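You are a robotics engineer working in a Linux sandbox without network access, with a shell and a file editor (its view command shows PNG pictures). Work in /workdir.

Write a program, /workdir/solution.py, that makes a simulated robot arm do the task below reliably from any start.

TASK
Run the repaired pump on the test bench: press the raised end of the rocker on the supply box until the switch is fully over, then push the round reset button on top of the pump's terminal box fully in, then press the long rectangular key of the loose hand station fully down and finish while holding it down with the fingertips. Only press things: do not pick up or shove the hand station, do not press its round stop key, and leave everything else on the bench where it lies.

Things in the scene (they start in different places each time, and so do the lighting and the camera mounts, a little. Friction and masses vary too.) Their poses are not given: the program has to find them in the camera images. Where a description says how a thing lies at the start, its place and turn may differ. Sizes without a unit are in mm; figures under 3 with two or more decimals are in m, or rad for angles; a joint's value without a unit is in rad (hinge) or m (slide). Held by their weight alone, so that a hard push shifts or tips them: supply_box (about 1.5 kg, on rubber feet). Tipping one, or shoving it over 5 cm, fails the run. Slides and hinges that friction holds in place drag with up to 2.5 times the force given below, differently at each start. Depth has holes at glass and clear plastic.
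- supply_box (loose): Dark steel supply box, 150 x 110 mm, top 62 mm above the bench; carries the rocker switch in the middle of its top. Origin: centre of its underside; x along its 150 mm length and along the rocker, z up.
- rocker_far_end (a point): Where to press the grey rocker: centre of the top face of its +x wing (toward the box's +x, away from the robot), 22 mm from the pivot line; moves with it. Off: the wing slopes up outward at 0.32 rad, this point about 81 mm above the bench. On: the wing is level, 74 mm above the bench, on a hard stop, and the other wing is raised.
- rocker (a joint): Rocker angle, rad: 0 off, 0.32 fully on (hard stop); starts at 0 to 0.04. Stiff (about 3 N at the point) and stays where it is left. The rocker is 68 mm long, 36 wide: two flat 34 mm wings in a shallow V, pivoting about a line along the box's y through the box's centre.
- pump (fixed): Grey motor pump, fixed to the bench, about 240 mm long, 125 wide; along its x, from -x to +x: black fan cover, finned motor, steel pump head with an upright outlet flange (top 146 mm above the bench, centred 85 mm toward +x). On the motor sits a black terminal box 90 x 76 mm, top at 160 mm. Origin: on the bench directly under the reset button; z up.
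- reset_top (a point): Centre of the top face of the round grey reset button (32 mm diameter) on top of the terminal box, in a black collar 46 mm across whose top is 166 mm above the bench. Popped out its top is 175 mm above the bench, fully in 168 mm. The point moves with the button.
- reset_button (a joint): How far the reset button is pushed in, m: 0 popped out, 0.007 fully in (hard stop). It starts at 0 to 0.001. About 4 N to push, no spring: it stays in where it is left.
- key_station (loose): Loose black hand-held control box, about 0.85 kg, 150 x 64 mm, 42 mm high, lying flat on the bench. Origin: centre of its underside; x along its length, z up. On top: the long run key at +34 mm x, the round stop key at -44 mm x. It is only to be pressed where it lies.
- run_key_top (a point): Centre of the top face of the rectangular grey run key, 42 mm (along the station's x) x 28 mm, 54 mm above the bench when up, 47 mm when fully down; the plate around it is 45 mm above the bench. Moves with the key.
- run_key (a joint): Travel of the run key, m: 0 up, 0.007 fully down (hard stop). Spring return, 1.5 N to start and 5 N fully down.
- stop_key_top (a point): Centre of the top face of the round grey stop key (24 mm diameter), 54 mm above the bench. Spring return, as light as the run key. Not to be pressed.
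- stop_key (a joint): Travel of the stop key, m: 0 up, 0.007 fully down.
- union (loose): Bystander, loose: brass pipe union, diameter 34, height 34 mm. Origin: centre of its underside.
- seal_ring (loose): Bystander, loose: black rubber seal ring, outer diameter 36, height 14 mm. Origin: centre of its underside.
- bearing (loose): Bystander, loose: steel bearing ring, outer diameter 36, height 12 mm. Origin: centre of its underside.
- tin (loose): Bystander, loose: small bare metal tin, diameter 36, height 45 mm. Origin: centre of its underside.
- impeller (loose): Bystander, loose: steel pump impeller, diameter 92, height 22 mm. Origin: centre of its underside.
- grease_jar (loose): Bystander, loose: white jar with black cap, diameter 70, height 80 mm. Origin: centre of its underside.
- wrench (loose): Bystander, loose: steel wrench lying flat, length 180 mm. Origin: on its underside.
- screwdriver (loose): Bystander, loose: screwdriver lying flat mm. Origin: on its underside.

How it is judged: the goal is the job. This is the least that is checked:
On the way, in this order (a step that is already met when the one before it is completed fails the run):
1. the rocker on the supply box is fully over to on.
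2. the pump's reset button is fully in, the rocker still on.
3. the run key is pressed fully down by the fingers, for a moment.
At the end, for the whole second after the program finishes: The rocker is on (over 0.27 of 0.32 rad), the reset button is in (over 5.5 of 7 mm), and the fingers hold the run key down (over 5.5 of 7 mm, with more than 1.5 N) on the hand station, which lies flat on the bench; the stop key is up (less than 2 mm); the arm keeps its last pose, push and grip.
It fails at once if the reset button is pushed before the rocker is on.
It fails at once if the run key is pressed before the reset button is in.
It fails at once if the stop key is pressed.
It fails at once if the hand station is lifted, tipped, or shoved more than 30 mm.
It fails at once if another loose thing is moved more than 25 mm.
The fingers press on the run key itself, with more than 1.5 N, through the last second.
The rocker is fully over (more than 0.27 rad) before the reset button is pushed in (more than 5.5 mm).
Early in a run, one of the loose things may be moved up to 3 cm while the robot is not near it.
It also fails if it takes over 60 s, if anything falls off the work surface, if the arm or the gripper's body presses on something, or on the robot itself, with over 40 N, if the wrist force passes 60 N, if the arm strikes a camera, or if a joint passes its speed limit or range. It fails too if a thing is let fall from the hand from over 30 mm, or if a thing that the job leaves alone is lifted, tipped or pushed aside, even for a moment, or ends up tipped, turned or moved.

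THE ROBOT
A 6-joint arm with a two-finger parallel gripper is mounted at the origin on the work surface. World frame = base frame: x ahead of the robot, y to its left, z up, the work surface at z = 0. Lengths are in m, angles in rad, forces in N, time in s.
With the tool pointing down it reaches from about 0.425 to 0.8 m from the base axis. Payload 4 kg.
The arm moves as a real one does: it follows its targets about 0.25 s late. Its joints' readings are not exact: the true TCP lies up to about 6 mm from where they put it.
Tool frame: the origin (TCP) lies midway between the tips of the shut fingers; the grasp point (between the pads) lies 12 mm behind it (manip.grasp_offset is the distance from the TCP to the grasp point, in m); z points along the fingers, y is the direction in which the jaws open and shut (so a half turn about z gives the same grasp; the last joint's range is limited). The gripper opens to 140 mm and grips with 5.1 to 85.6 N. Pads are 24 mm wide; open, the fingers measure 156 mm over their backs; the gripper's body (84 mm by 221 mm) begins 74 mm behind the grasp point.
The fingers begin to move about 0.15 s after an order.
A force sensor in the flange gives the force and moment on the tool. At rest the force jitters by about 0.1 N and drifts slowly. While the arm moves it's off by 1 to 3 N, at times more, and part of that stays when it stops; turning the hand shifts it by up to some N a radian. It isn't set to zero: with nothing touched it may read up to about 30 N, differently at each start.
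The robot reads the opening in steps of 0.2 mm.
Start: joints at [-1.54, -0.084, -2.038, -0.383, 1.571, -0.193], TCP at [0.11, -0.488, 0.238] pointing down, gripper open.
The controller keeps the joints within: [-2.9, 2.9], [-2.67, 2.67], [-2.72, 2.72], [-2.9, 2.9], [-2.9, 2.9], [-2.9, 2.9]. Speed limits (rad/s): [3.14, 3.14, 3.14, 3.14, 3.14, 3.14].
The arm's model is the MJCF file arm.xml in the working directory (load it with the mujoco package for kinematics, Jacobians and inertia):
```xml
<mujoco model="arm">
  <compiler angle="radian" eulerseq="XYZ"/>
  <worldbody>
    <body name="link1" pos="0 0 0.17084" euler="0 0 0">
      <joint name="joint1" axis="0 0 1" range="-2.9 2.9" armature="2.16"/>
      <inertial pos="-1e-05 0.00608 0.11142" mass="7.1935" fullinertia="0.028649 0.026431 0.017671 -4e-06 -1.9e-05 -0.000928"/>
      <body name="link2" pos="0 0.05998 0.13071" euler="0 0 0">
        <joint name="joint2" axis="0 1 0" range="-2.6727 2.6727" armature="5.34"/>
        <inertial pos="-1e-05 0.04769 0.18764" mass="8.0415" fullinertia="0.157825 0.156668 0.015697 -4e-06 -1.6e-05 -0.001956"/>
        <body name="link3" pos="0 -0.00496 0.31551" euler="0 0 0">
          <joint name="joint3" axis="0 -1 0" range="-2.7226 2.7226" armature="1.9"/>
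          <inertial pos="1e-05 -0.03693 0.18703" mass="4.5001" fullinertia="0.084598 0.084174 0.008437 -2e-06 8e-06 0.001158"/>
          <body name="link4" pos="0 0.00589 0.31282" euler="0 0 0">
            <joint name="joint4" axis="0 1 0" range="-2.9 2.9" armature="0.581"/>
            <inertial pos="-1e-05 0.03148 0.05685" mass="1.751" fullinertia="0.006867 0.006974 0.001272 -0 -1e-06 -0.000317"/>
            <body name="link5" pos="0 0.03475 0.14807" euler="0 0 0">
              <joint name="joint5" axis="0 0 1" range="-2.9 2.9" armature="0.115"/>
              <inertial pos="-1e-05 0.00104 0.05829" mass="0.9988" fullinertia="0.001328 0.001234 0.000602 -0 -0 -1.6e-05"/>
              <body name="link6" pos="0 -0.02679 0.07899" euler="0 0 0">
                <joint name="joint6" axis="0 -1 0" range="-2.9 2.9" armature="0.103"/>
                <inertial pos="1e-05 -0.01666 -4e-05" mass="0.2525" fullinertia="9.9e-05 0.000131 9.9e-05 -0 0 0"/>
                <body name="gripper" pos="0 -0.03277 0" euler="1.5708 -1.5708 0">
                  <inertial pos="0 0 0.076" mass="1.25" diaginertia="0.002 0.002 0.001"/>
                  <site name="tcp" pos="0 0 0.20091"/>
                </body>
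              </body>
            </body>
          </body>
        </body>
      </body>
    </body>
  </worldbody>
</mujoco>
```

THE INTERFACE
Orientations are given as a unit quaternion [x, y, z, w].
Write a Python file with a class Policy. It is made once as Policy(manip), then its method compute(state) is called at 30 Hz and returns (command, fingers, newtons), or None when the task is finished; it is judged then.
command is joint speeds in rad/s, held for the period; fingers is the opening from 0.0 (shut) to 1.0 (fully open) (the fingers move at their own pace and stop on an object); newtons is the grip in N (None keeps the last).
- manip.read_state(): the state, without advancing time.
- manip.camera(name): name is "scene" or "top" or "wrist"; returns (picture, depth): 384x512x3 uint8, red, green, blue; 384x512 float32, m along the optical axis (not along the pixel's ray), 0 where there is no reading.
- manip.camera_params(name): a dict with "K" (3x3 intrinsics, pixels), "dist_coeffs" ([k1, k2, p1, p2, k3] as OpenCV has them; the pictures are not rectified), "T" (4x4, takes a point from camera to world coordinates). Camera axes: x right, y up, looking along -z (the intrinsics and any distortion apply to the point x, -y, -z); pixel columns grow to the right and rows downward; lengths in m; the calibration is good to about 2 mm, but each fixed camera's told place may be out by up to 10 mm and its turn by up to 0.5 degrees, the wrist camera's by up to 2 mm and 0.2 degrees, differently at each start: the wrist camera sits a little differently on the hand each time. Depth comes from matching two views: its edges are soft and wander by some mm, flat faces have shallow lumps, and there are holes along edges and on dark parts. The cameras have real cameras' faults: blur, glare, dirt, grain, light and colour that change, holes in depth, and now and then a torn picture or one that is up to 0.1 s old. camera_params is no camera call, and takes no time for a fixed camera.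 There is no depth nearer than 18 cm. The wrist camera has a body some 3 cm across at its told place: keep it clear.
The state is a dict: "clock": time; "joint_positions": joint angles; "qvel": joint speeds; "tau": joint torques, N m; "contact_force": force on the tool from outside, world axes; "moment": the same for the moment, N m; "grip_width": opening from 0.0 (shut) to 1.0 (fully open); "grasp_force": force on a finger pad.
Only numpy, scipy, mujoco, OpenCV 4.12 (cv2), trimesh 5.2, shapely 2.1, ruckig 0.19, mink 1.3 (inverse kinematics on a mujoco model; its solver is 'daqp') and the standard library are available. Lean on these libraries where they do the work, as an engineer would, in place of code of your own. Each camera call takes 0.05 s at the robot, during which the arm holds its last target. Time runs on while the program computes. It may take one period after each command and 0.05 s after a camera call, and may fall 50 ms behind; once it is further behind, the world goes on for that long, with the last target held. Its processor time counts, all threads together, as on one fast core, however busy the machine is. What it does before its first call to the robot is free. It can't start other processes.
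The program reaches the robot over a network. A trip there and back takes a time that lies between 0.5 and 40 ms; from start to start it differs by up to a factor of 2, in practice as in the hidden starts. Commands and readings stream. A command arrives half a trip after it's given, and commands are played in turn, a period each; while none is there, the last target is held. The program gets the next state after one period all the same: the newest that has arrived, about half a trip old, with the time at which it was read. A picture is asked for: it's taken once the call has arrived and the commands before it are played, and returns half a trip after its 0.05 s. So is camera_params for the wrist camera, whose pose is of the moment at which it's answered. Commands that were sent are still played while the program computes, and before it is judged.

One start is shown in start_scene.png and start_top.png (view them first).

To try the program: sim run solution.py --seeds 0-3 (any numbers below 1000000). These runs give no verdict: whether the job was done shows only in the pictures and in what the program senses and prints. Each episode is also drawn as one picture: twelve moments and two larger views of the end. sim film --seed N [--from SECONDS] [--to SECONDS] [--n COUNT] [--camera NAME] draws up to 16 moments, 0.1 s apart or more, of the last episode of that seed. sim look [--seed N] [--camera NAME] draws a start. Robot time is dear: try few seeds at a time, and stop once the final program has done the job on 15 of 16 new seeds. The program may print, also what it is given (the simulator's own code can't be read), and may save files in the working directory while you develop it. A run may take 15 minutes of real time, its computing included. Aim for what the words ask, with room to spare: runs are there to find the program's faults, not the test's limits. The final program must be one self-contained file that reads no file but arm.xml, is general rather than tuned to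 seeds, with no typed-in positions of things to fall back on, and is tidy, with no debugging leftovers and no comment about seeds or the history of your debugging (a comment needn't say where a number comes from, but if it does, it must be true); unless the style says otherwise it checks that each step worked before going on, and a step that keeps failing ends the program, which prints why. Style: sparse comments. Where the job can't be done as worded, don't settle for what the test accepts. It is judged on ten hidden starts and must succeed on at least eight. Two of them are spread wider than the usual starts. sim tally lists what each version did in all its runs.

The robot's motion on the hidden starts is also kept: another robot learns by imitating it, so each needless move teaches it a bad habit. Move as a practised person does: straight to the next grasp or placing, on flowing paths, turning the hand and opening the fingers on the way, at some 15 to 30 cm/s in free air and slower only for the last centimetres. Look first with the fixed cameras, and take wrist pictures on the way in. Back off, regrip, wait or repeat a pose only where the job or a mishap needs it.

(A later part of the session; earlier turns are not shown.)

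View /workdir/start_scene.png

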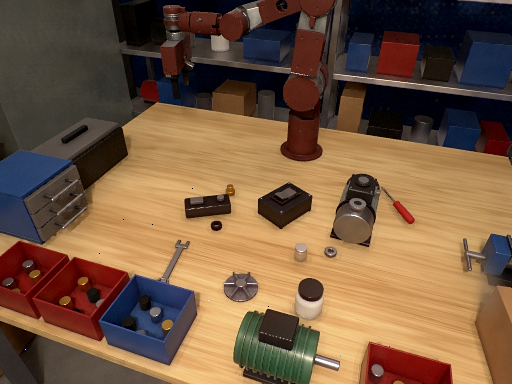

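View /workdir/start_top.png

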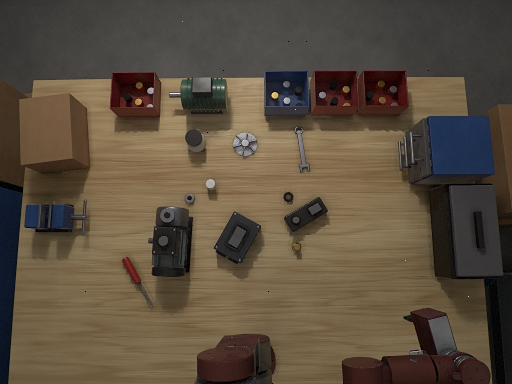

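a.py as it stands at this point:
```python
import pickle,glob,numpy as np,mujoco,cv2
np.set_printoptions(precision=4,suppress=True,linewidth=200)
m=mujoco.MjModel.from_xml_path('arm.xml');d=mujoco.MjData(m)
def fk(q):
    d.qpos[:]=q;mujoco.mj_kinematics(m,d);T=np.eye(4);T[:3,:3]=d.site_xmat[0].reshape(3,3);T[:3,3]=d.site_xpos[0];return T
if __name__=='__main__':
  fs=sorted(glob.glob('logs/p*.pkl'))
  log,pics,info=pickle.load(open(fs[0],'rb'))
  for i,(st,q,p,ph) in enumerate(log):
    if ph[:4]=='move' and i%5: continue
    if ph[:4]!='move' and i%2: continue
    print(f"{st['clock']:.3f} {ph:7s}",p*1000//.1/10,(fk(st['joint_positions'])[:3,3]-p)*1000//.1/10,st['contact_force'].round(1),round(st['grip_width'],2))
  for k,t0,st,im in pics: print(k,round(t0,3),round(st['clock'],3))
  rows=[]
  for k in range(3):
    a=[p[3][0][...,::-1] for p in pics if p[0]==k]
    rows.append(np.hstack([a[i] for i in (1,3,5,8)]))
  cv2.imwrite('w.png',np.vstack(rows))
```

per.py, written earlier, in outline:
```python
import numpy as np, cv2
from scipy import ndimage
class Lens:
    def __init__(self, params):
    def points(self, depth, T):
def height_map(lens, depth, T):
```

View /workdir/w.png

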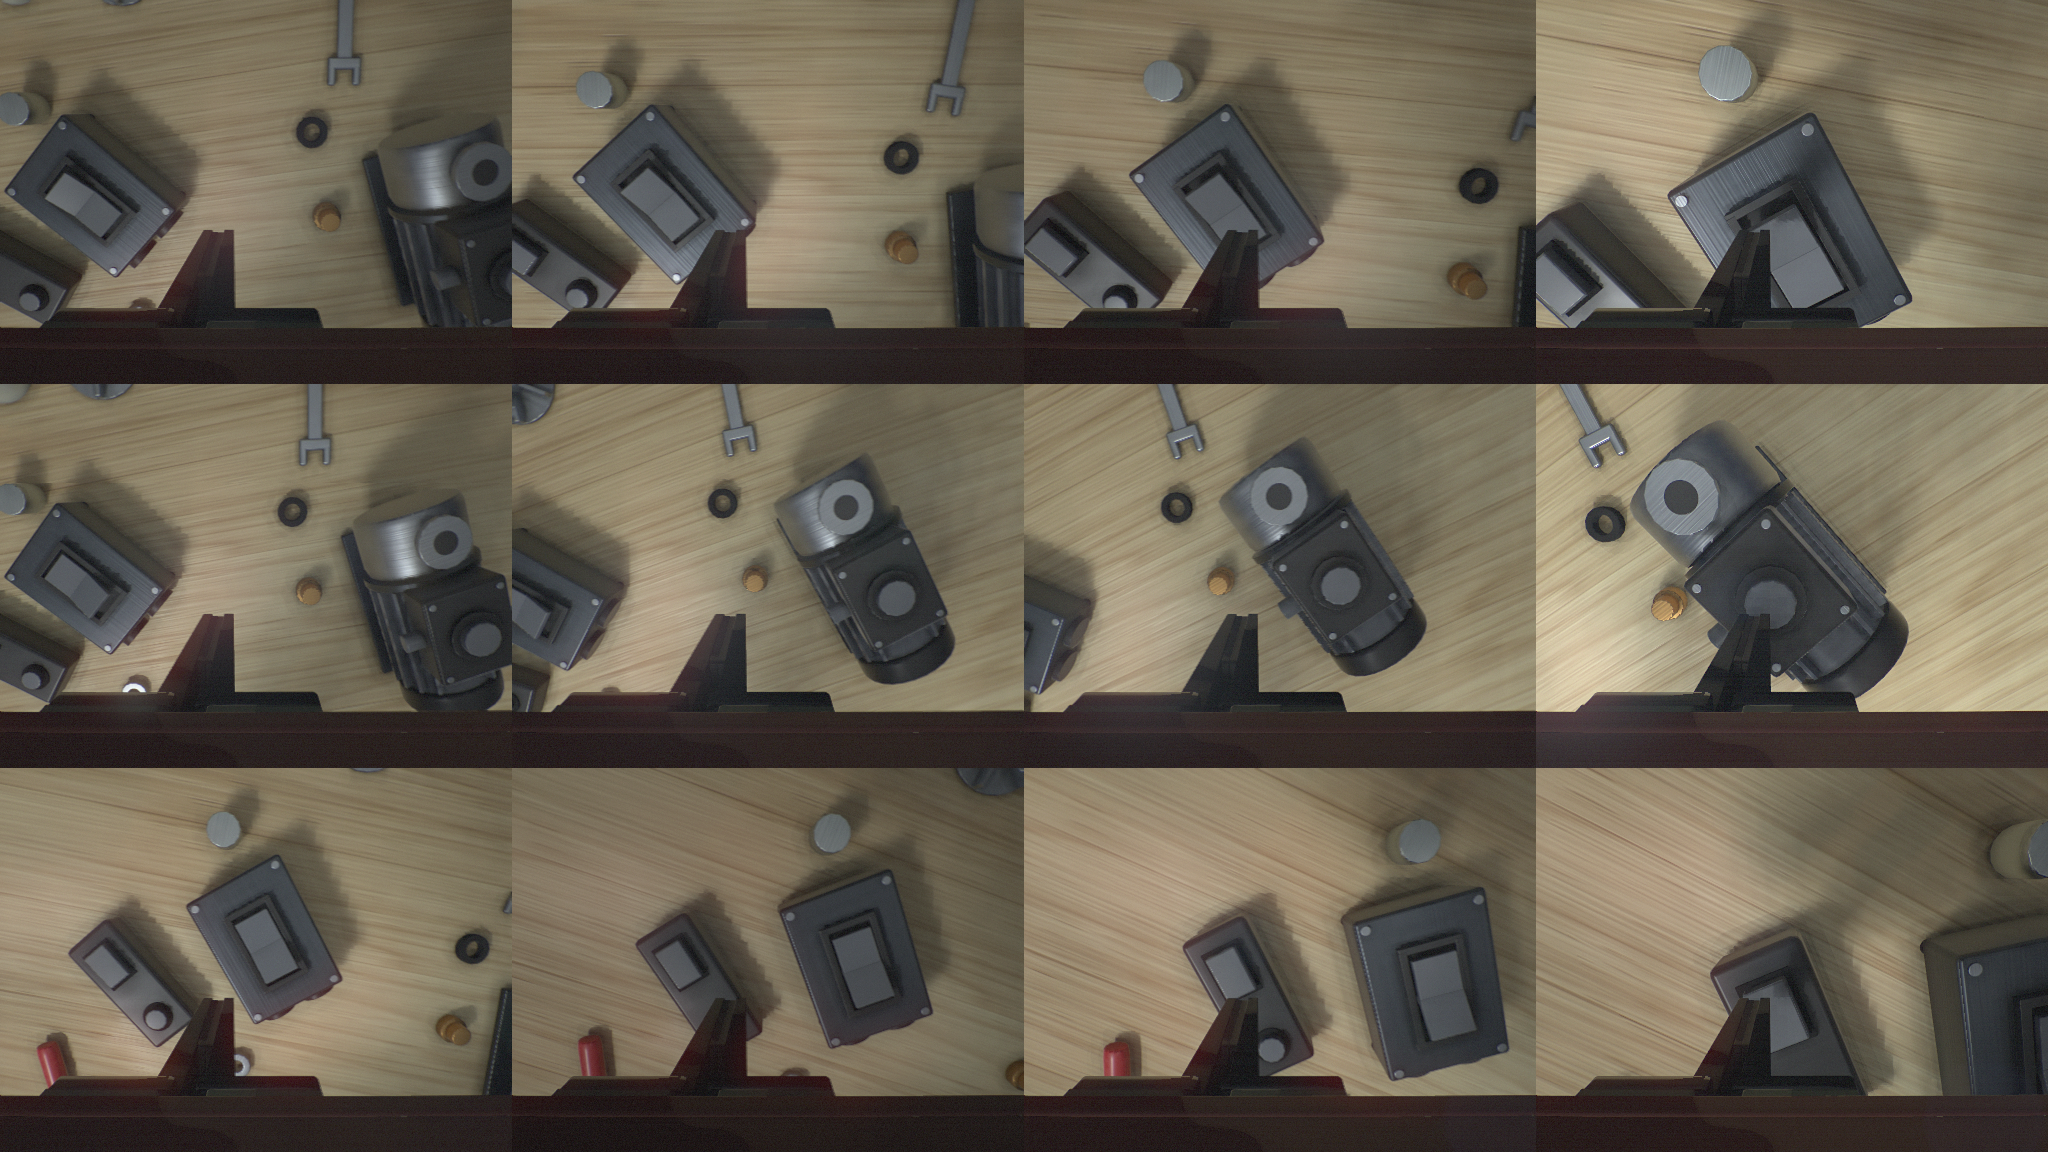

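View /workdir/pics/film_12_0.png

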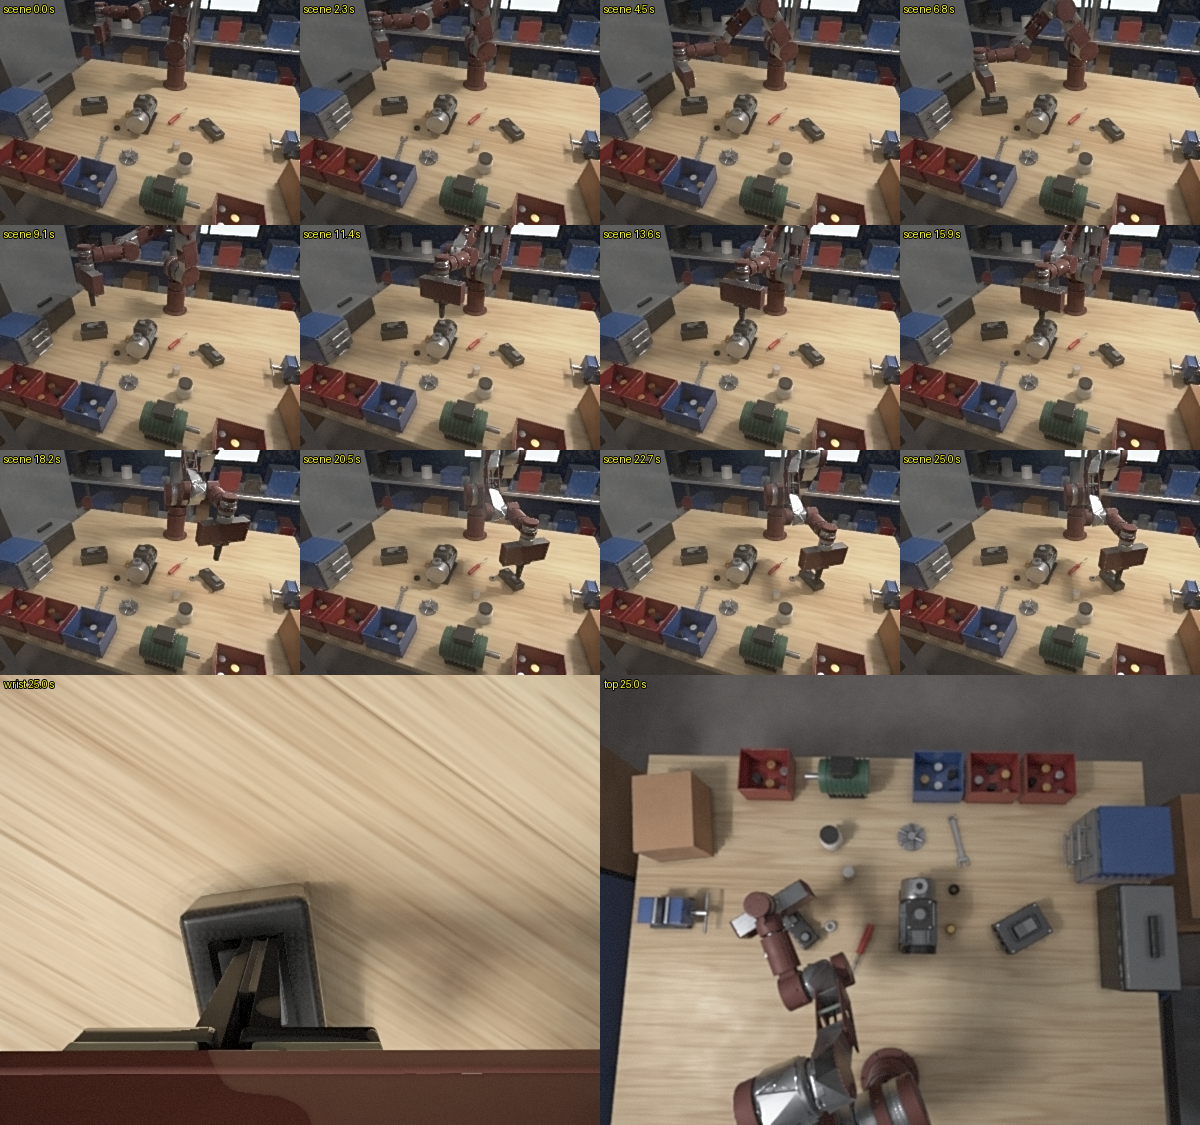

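```bash
cd /workdir; cat > b.py <<'E'
from a import *
from per import Lens
from scipy.optimize import least_squares
from scipy.signal import lfilter
fs=sorted(glob.glob('logs/p*.pkl')); rows=[]
for f in fs:
    log,pics,info=pickle.load(open(f,'rb'))
    t=np.array([l[0]['clock'] for l in log]);Q=np.array([l[0]['joint_positions'] for l in log]);C=np.array([l[1] for l in log]);ph=np.array([l[3] for l in log])
    F=np.array([l[0]['contact_force'] for l in log]); Z=np.array([fk(q)[2,3] for q in Q])
    print(f,Q[0],t[:3])
    for k in range(3):
        i=np.where(ph==f'hover{k}')[0][-1]; j=np.where(ph==f'press{k}')[0]; f0=F[j[:10],2].mean()
        c=j[np.argmax(F[j,2]-f0>1.2)]; e=np.where(ph==f'hold{k}')[0][-1]
        print('  off',Q[i]-C[i],'contact',Z[c].round(4),'stop',Z[j[-1]].round(4),'end',Z[e].round(4),'drag',(F[j[-12],2]-f0).round(1),(F[e]-F[i]).round(1))
    tt=np.arange(0,t[-1],.002); sel=(np.char.find(ph,'move')==0)&(t>1)
    def r(x,J):
        c=np.interp(tt,t+1/30,C[:,J])-C[0,J]
        for T in x[1:3]: a=np.exp(-.002/abs(T)); c=lfilter([1-a],[1,-a],c)
        return (np.interp(t-x[0],tt,c)+C[0,J]+x[3]-Q[:,J])[sel]
    for J in (0,2):
        o=least_squares(r,[.05,.1,.05,0],args=(J,));print('  lag',J,o.x,o.fun.std())
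    L=Lens(info[3]); X=np.linalg.inv(fk(Q[0]))@info[3]['T']; row=[]
    for k in range(3):
        a=[p for p in pics if p[0]==k]
        for p in (a[2],a[5]):
            P=L.points(p[3][1],fk(p[2]['joint_positions'])@X); top=[.062,.16,.045][k]
            h=cv2.applyColorMap(np.clip((P[...,2]-top+.025)/.05*255,0,255).astype(np.uint8),cv2.COLORMAP_TURBO);h[p[3][1]==0]=0
            row.append(np.vstack([p[3][0][60:330,60:460,::-1],h[60:330,60:460]]))
    rows.append(np.hstack(row))
cv2.imwrite('w.png',np.vstack(rows[:2]));cv2.imwrite('w2.png',np.vstack(rows[2:]))
E
python b.py
```

View /workdir/w.png

View /workdir/w2.png

```text
logs/p3379_8713.pkl [-1.5405 -0.0837 -2.0472 -0.3786  1.5708 -0.1925] [0.     0.4    0.4333]
  off [-0.0001 -0.0007  0.0096 -0.0043 -0.     -0.    ] contact 0.0799 stop 0.0706 end 0.0698 drag 5.3 [-24.9   1.5  36.6]
  off [ 0.0001 -0.0005  0.0097 -0.0044 -0.      0.    ] contact 0.1712 stop 0.1647 end 0.164 drag 7.7 [-29.8  24.9  37.6]
  off [-0.0001 -0.0007  0.0096 -0.0044 -0.     -0.    ] contact 0.0502 stop 0.0434 end 0.0431 drag 3.3 [-8.5 -3.8 22.7]
  lag 0 [0.0489 0.1578 0.0506 0.001 ] 0.0025468383355523546
  lag 2 [ 0.109   0.1579 -0.0001  0.0096] 0.00155465882387052
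logs/p3380_7915.pkl [-1.5405 -0.0837 -2.0472 -0.3786  1.5708 -0.1925] [0.     0.375  0.4083]
  off [-0.0001 -0.0006  0.0096 -0.0044  0.      0.    ] contact 0.0803 stop 0.0702 end 0.0696 drag 5.2 [-17.5  17.9  36. ]
  off [-0.0001 -0.0005  0.0098 -0.0043 -0.      0.    ] contact 0.1712 stop 0.1648 end 0.1643 drag 4.6 [-38.9  11.4  43.9]
  off [-0.     -0.0006  0.0096 -0.0044 -0.     -0.    ] contact 0.0503 stop 0.0432 end 0.043 drag 3.7 [-7.9 -4.5 22.3]
  lag 0 [ 0.067   0.1608 -0.029  -0.0005] 0.0015072186361587726
  lag 2 [0.0977 0.1433 0.0226 0.0094] 0.00243437298444555
logs/p3381_4283.pkl [-1.5405 -0.0837 -2.0472 -0.3786  1.5708 -0.1925] [0.     0.4167 0.45  ]
  off [-0.0001 -0.0008  0.0097 -0.0042  0.0002  0.    ] contact 0.0805 stop 0.0711 end 0.0701 drag 2.5 [-25.9 -12.2  42.4]
  off [ 0.0001 -0.0005  0.0097 -0.0044  0.0001 -0.    ] contact 0.1708 stop 0.1641 end 0.1638 drag 8.3 [-26.9   3.6  30. ]
  off [ 0.     -0.0007  0.0096 -0.0044 -0.0001  0.    ] contact 0.0503 stop 0.0433 end 0.0431 drag 3.5 [-4.7  6.7 21.6]
  lag 0 [0.0279 0.113  0.1131 0.0016] 0.0020605134757797055
  lag 2 [ 0.106   0.1628 -0.0025  0.0098] 0.0017028624434346463
logs/p3384_9481.pkl [-1.5405 -0.0837 -2.0472 -0.3786  1.5708 -0.1925] [0.     0.4    0.4333]
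  off [-0.0001 -0.0007  0.0097 -0.0043 -0.     -0.    ] contact 0.0799 stop 0.0709 end 0.0701 drag 2.8 [-28.3 -19.4  46.8]
  off [ 0.0002 -0.0004  0.0096 -0.0045 -0.      0.    ] contact 0.1701 stop 0.1636 end 0.1634 drag 4.8 [-18.3  12.4  24.7]
  off [-0.     -0.0007  0.0096 -0.0044  0.      0.    ] contact 0.0503 stop 0.0434 end 0.0431 drag 3.0 [-9.3  2.2 22.2]
  lag 0 [0.0537 0.1431 0.0575 0.0008] 0.0022183136169879637
  lag 2 [ 0.0873  0.1624 -0.0197  0.0093] 0.0015881746029220043
```

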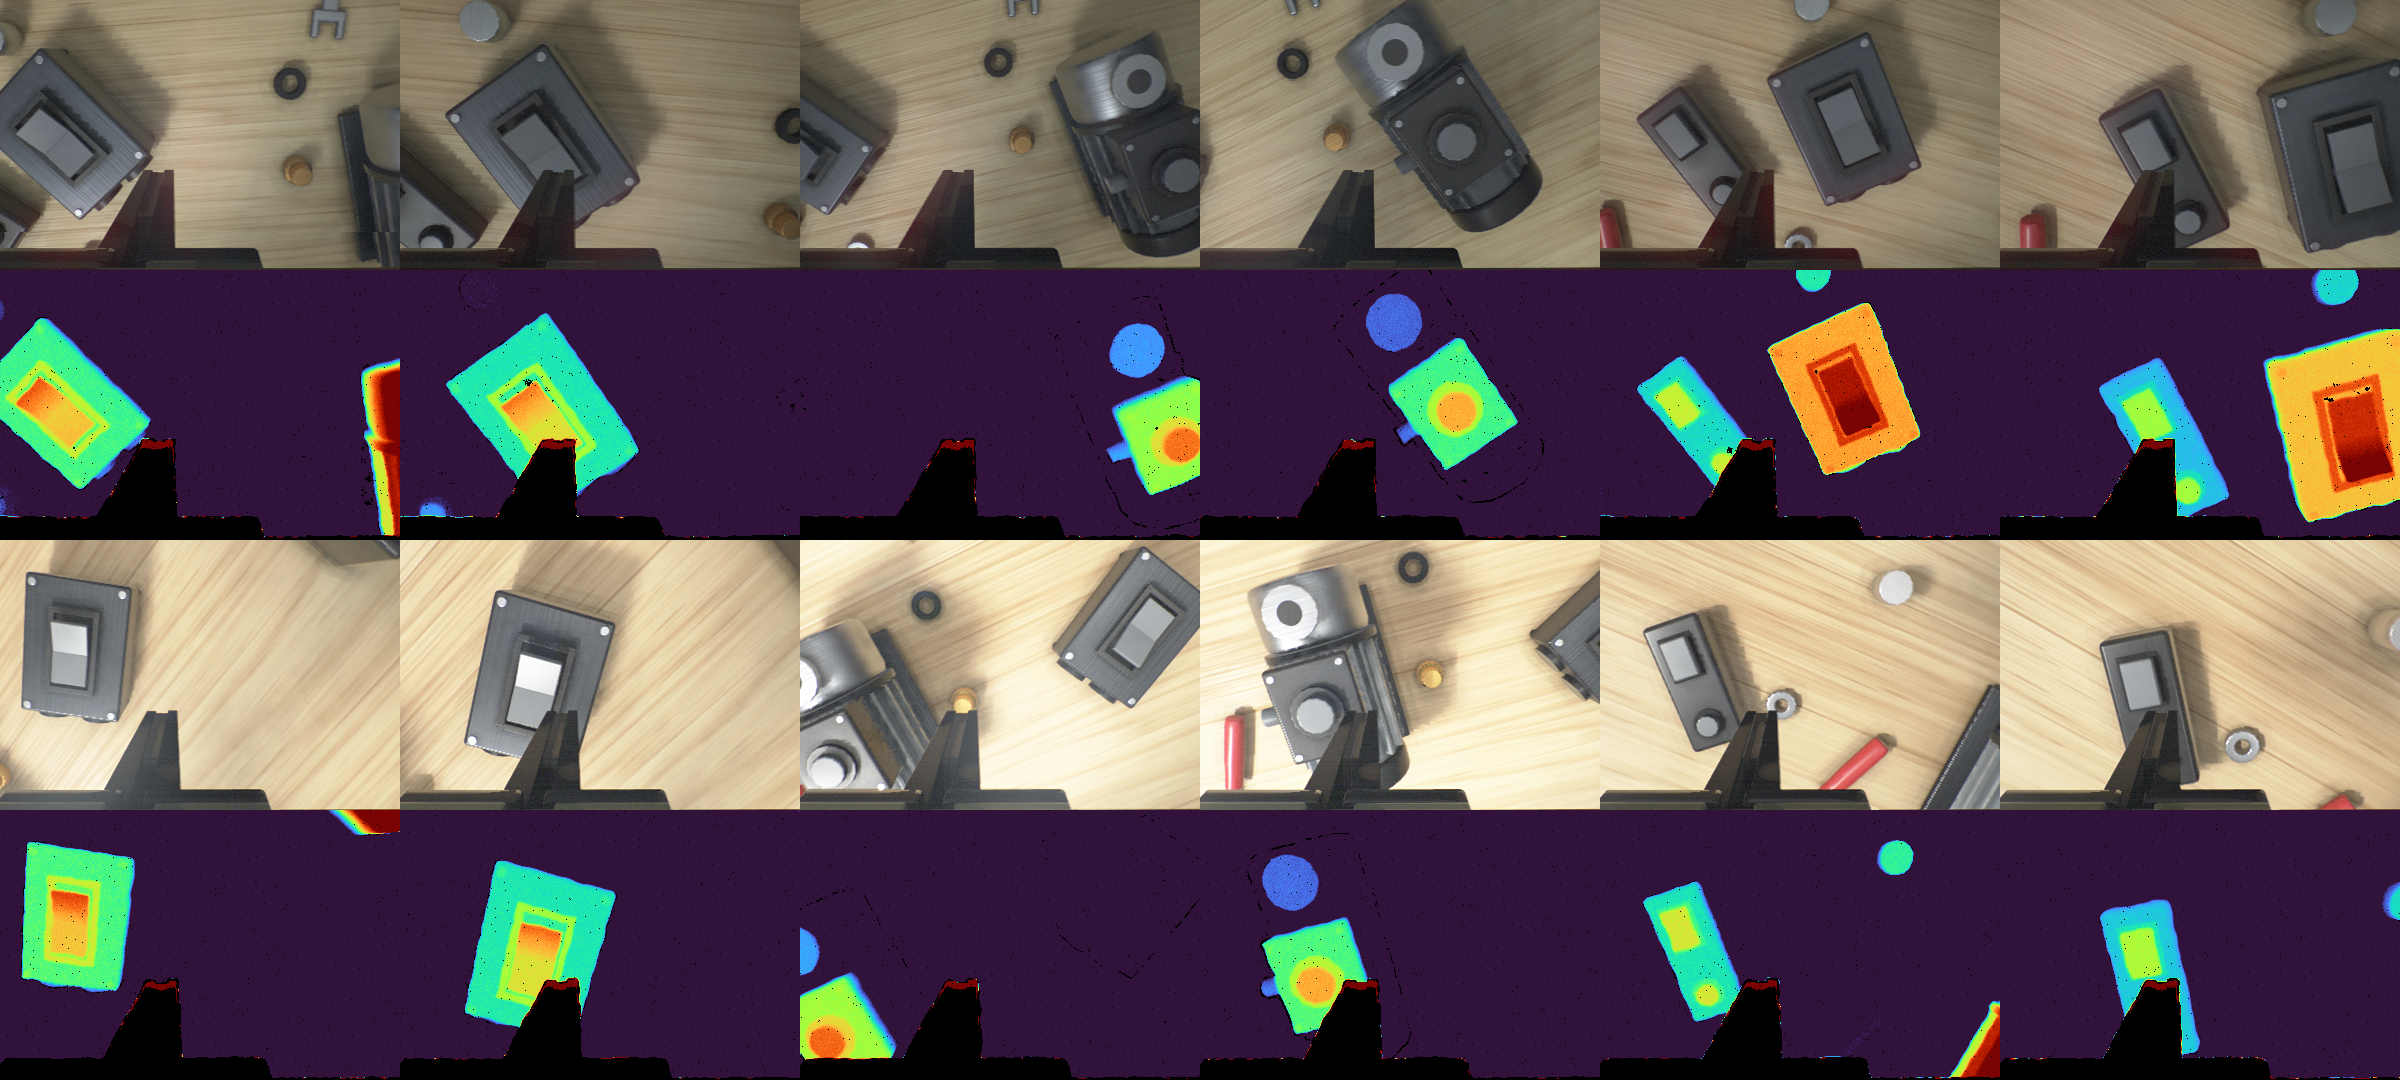

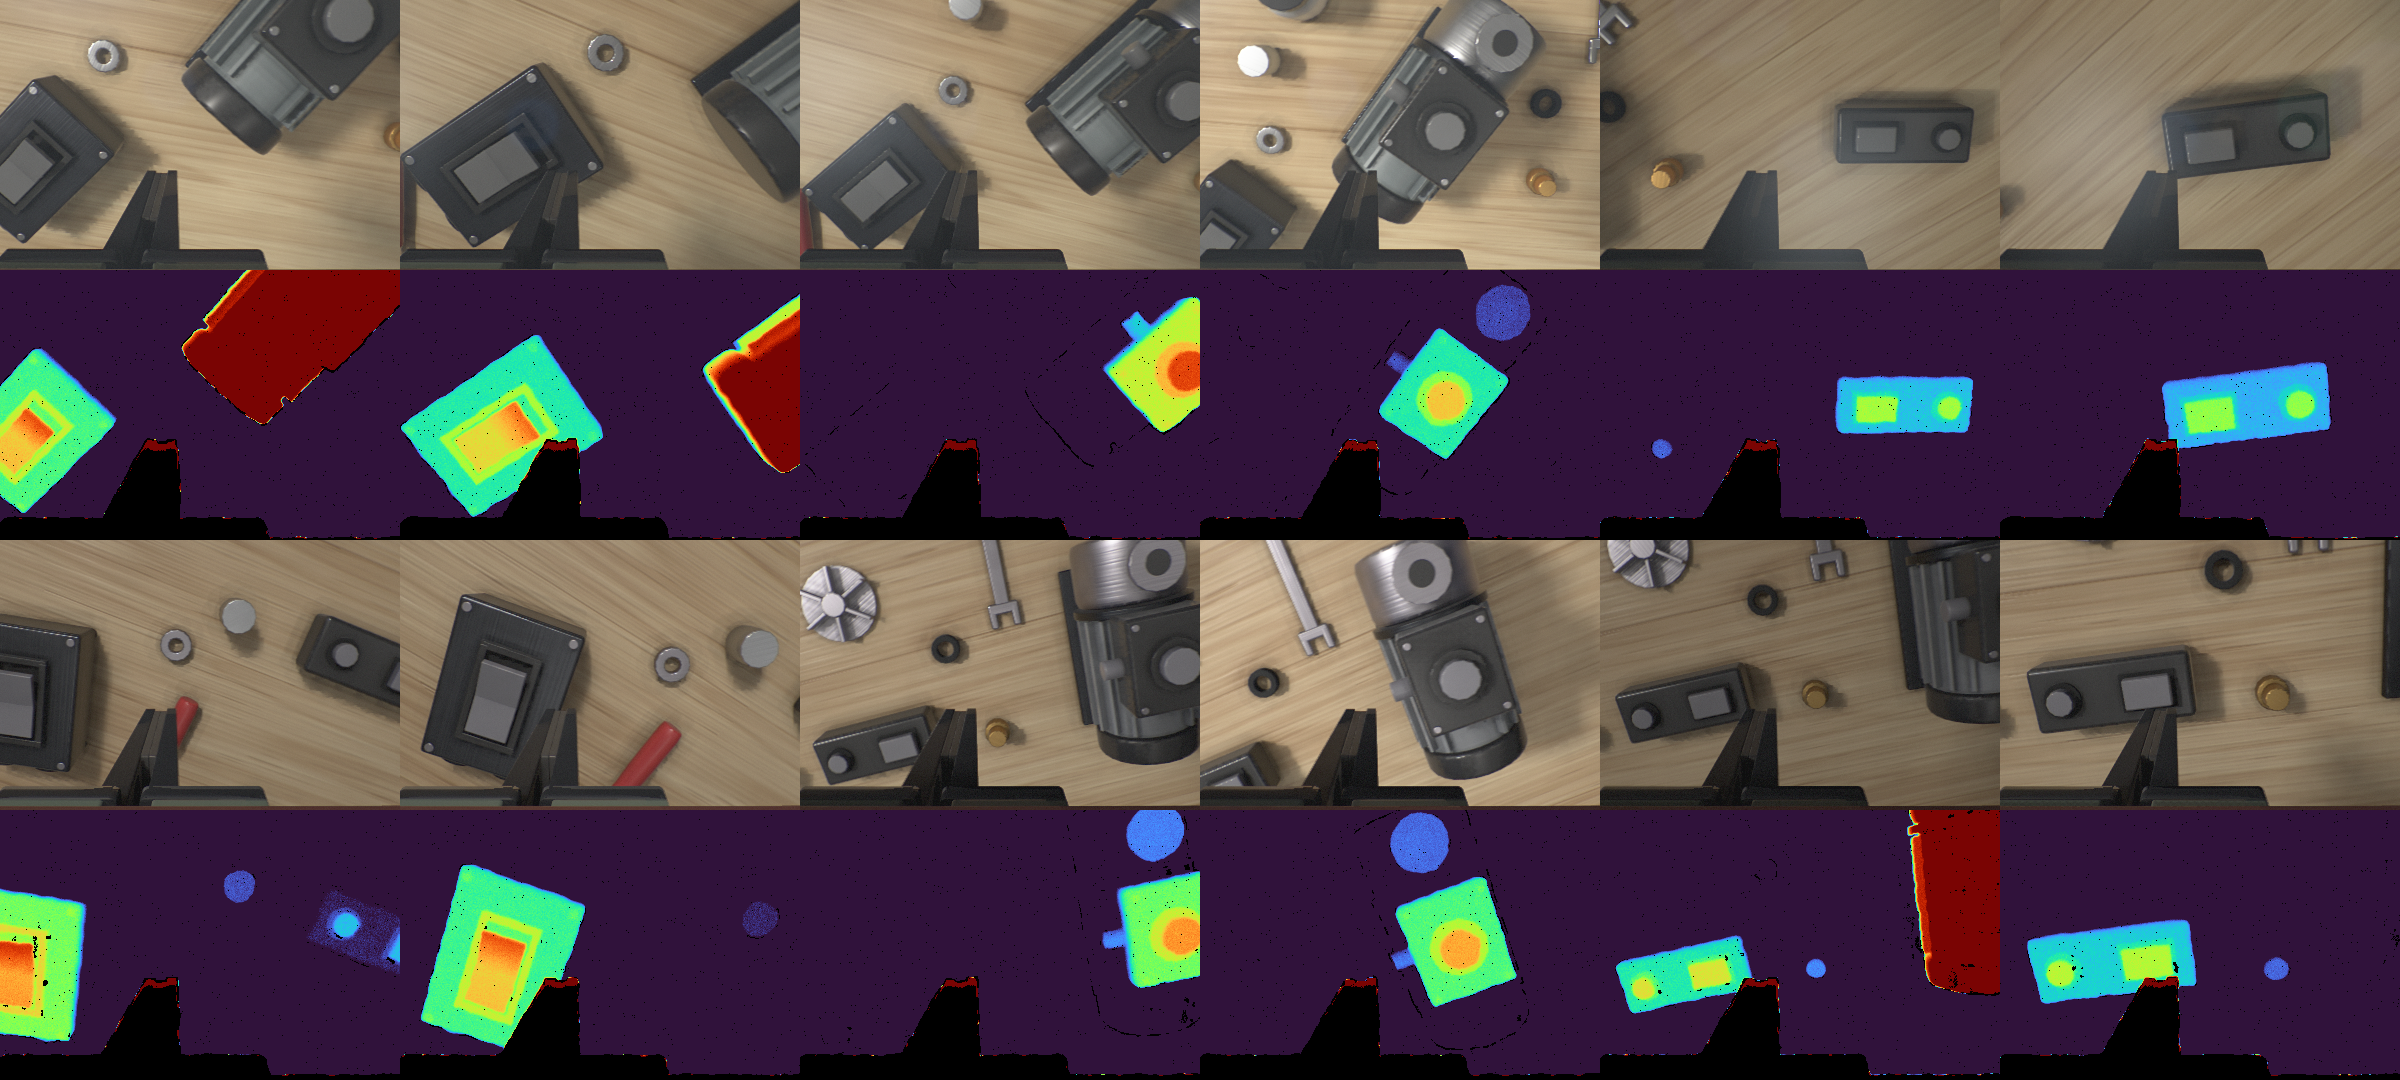

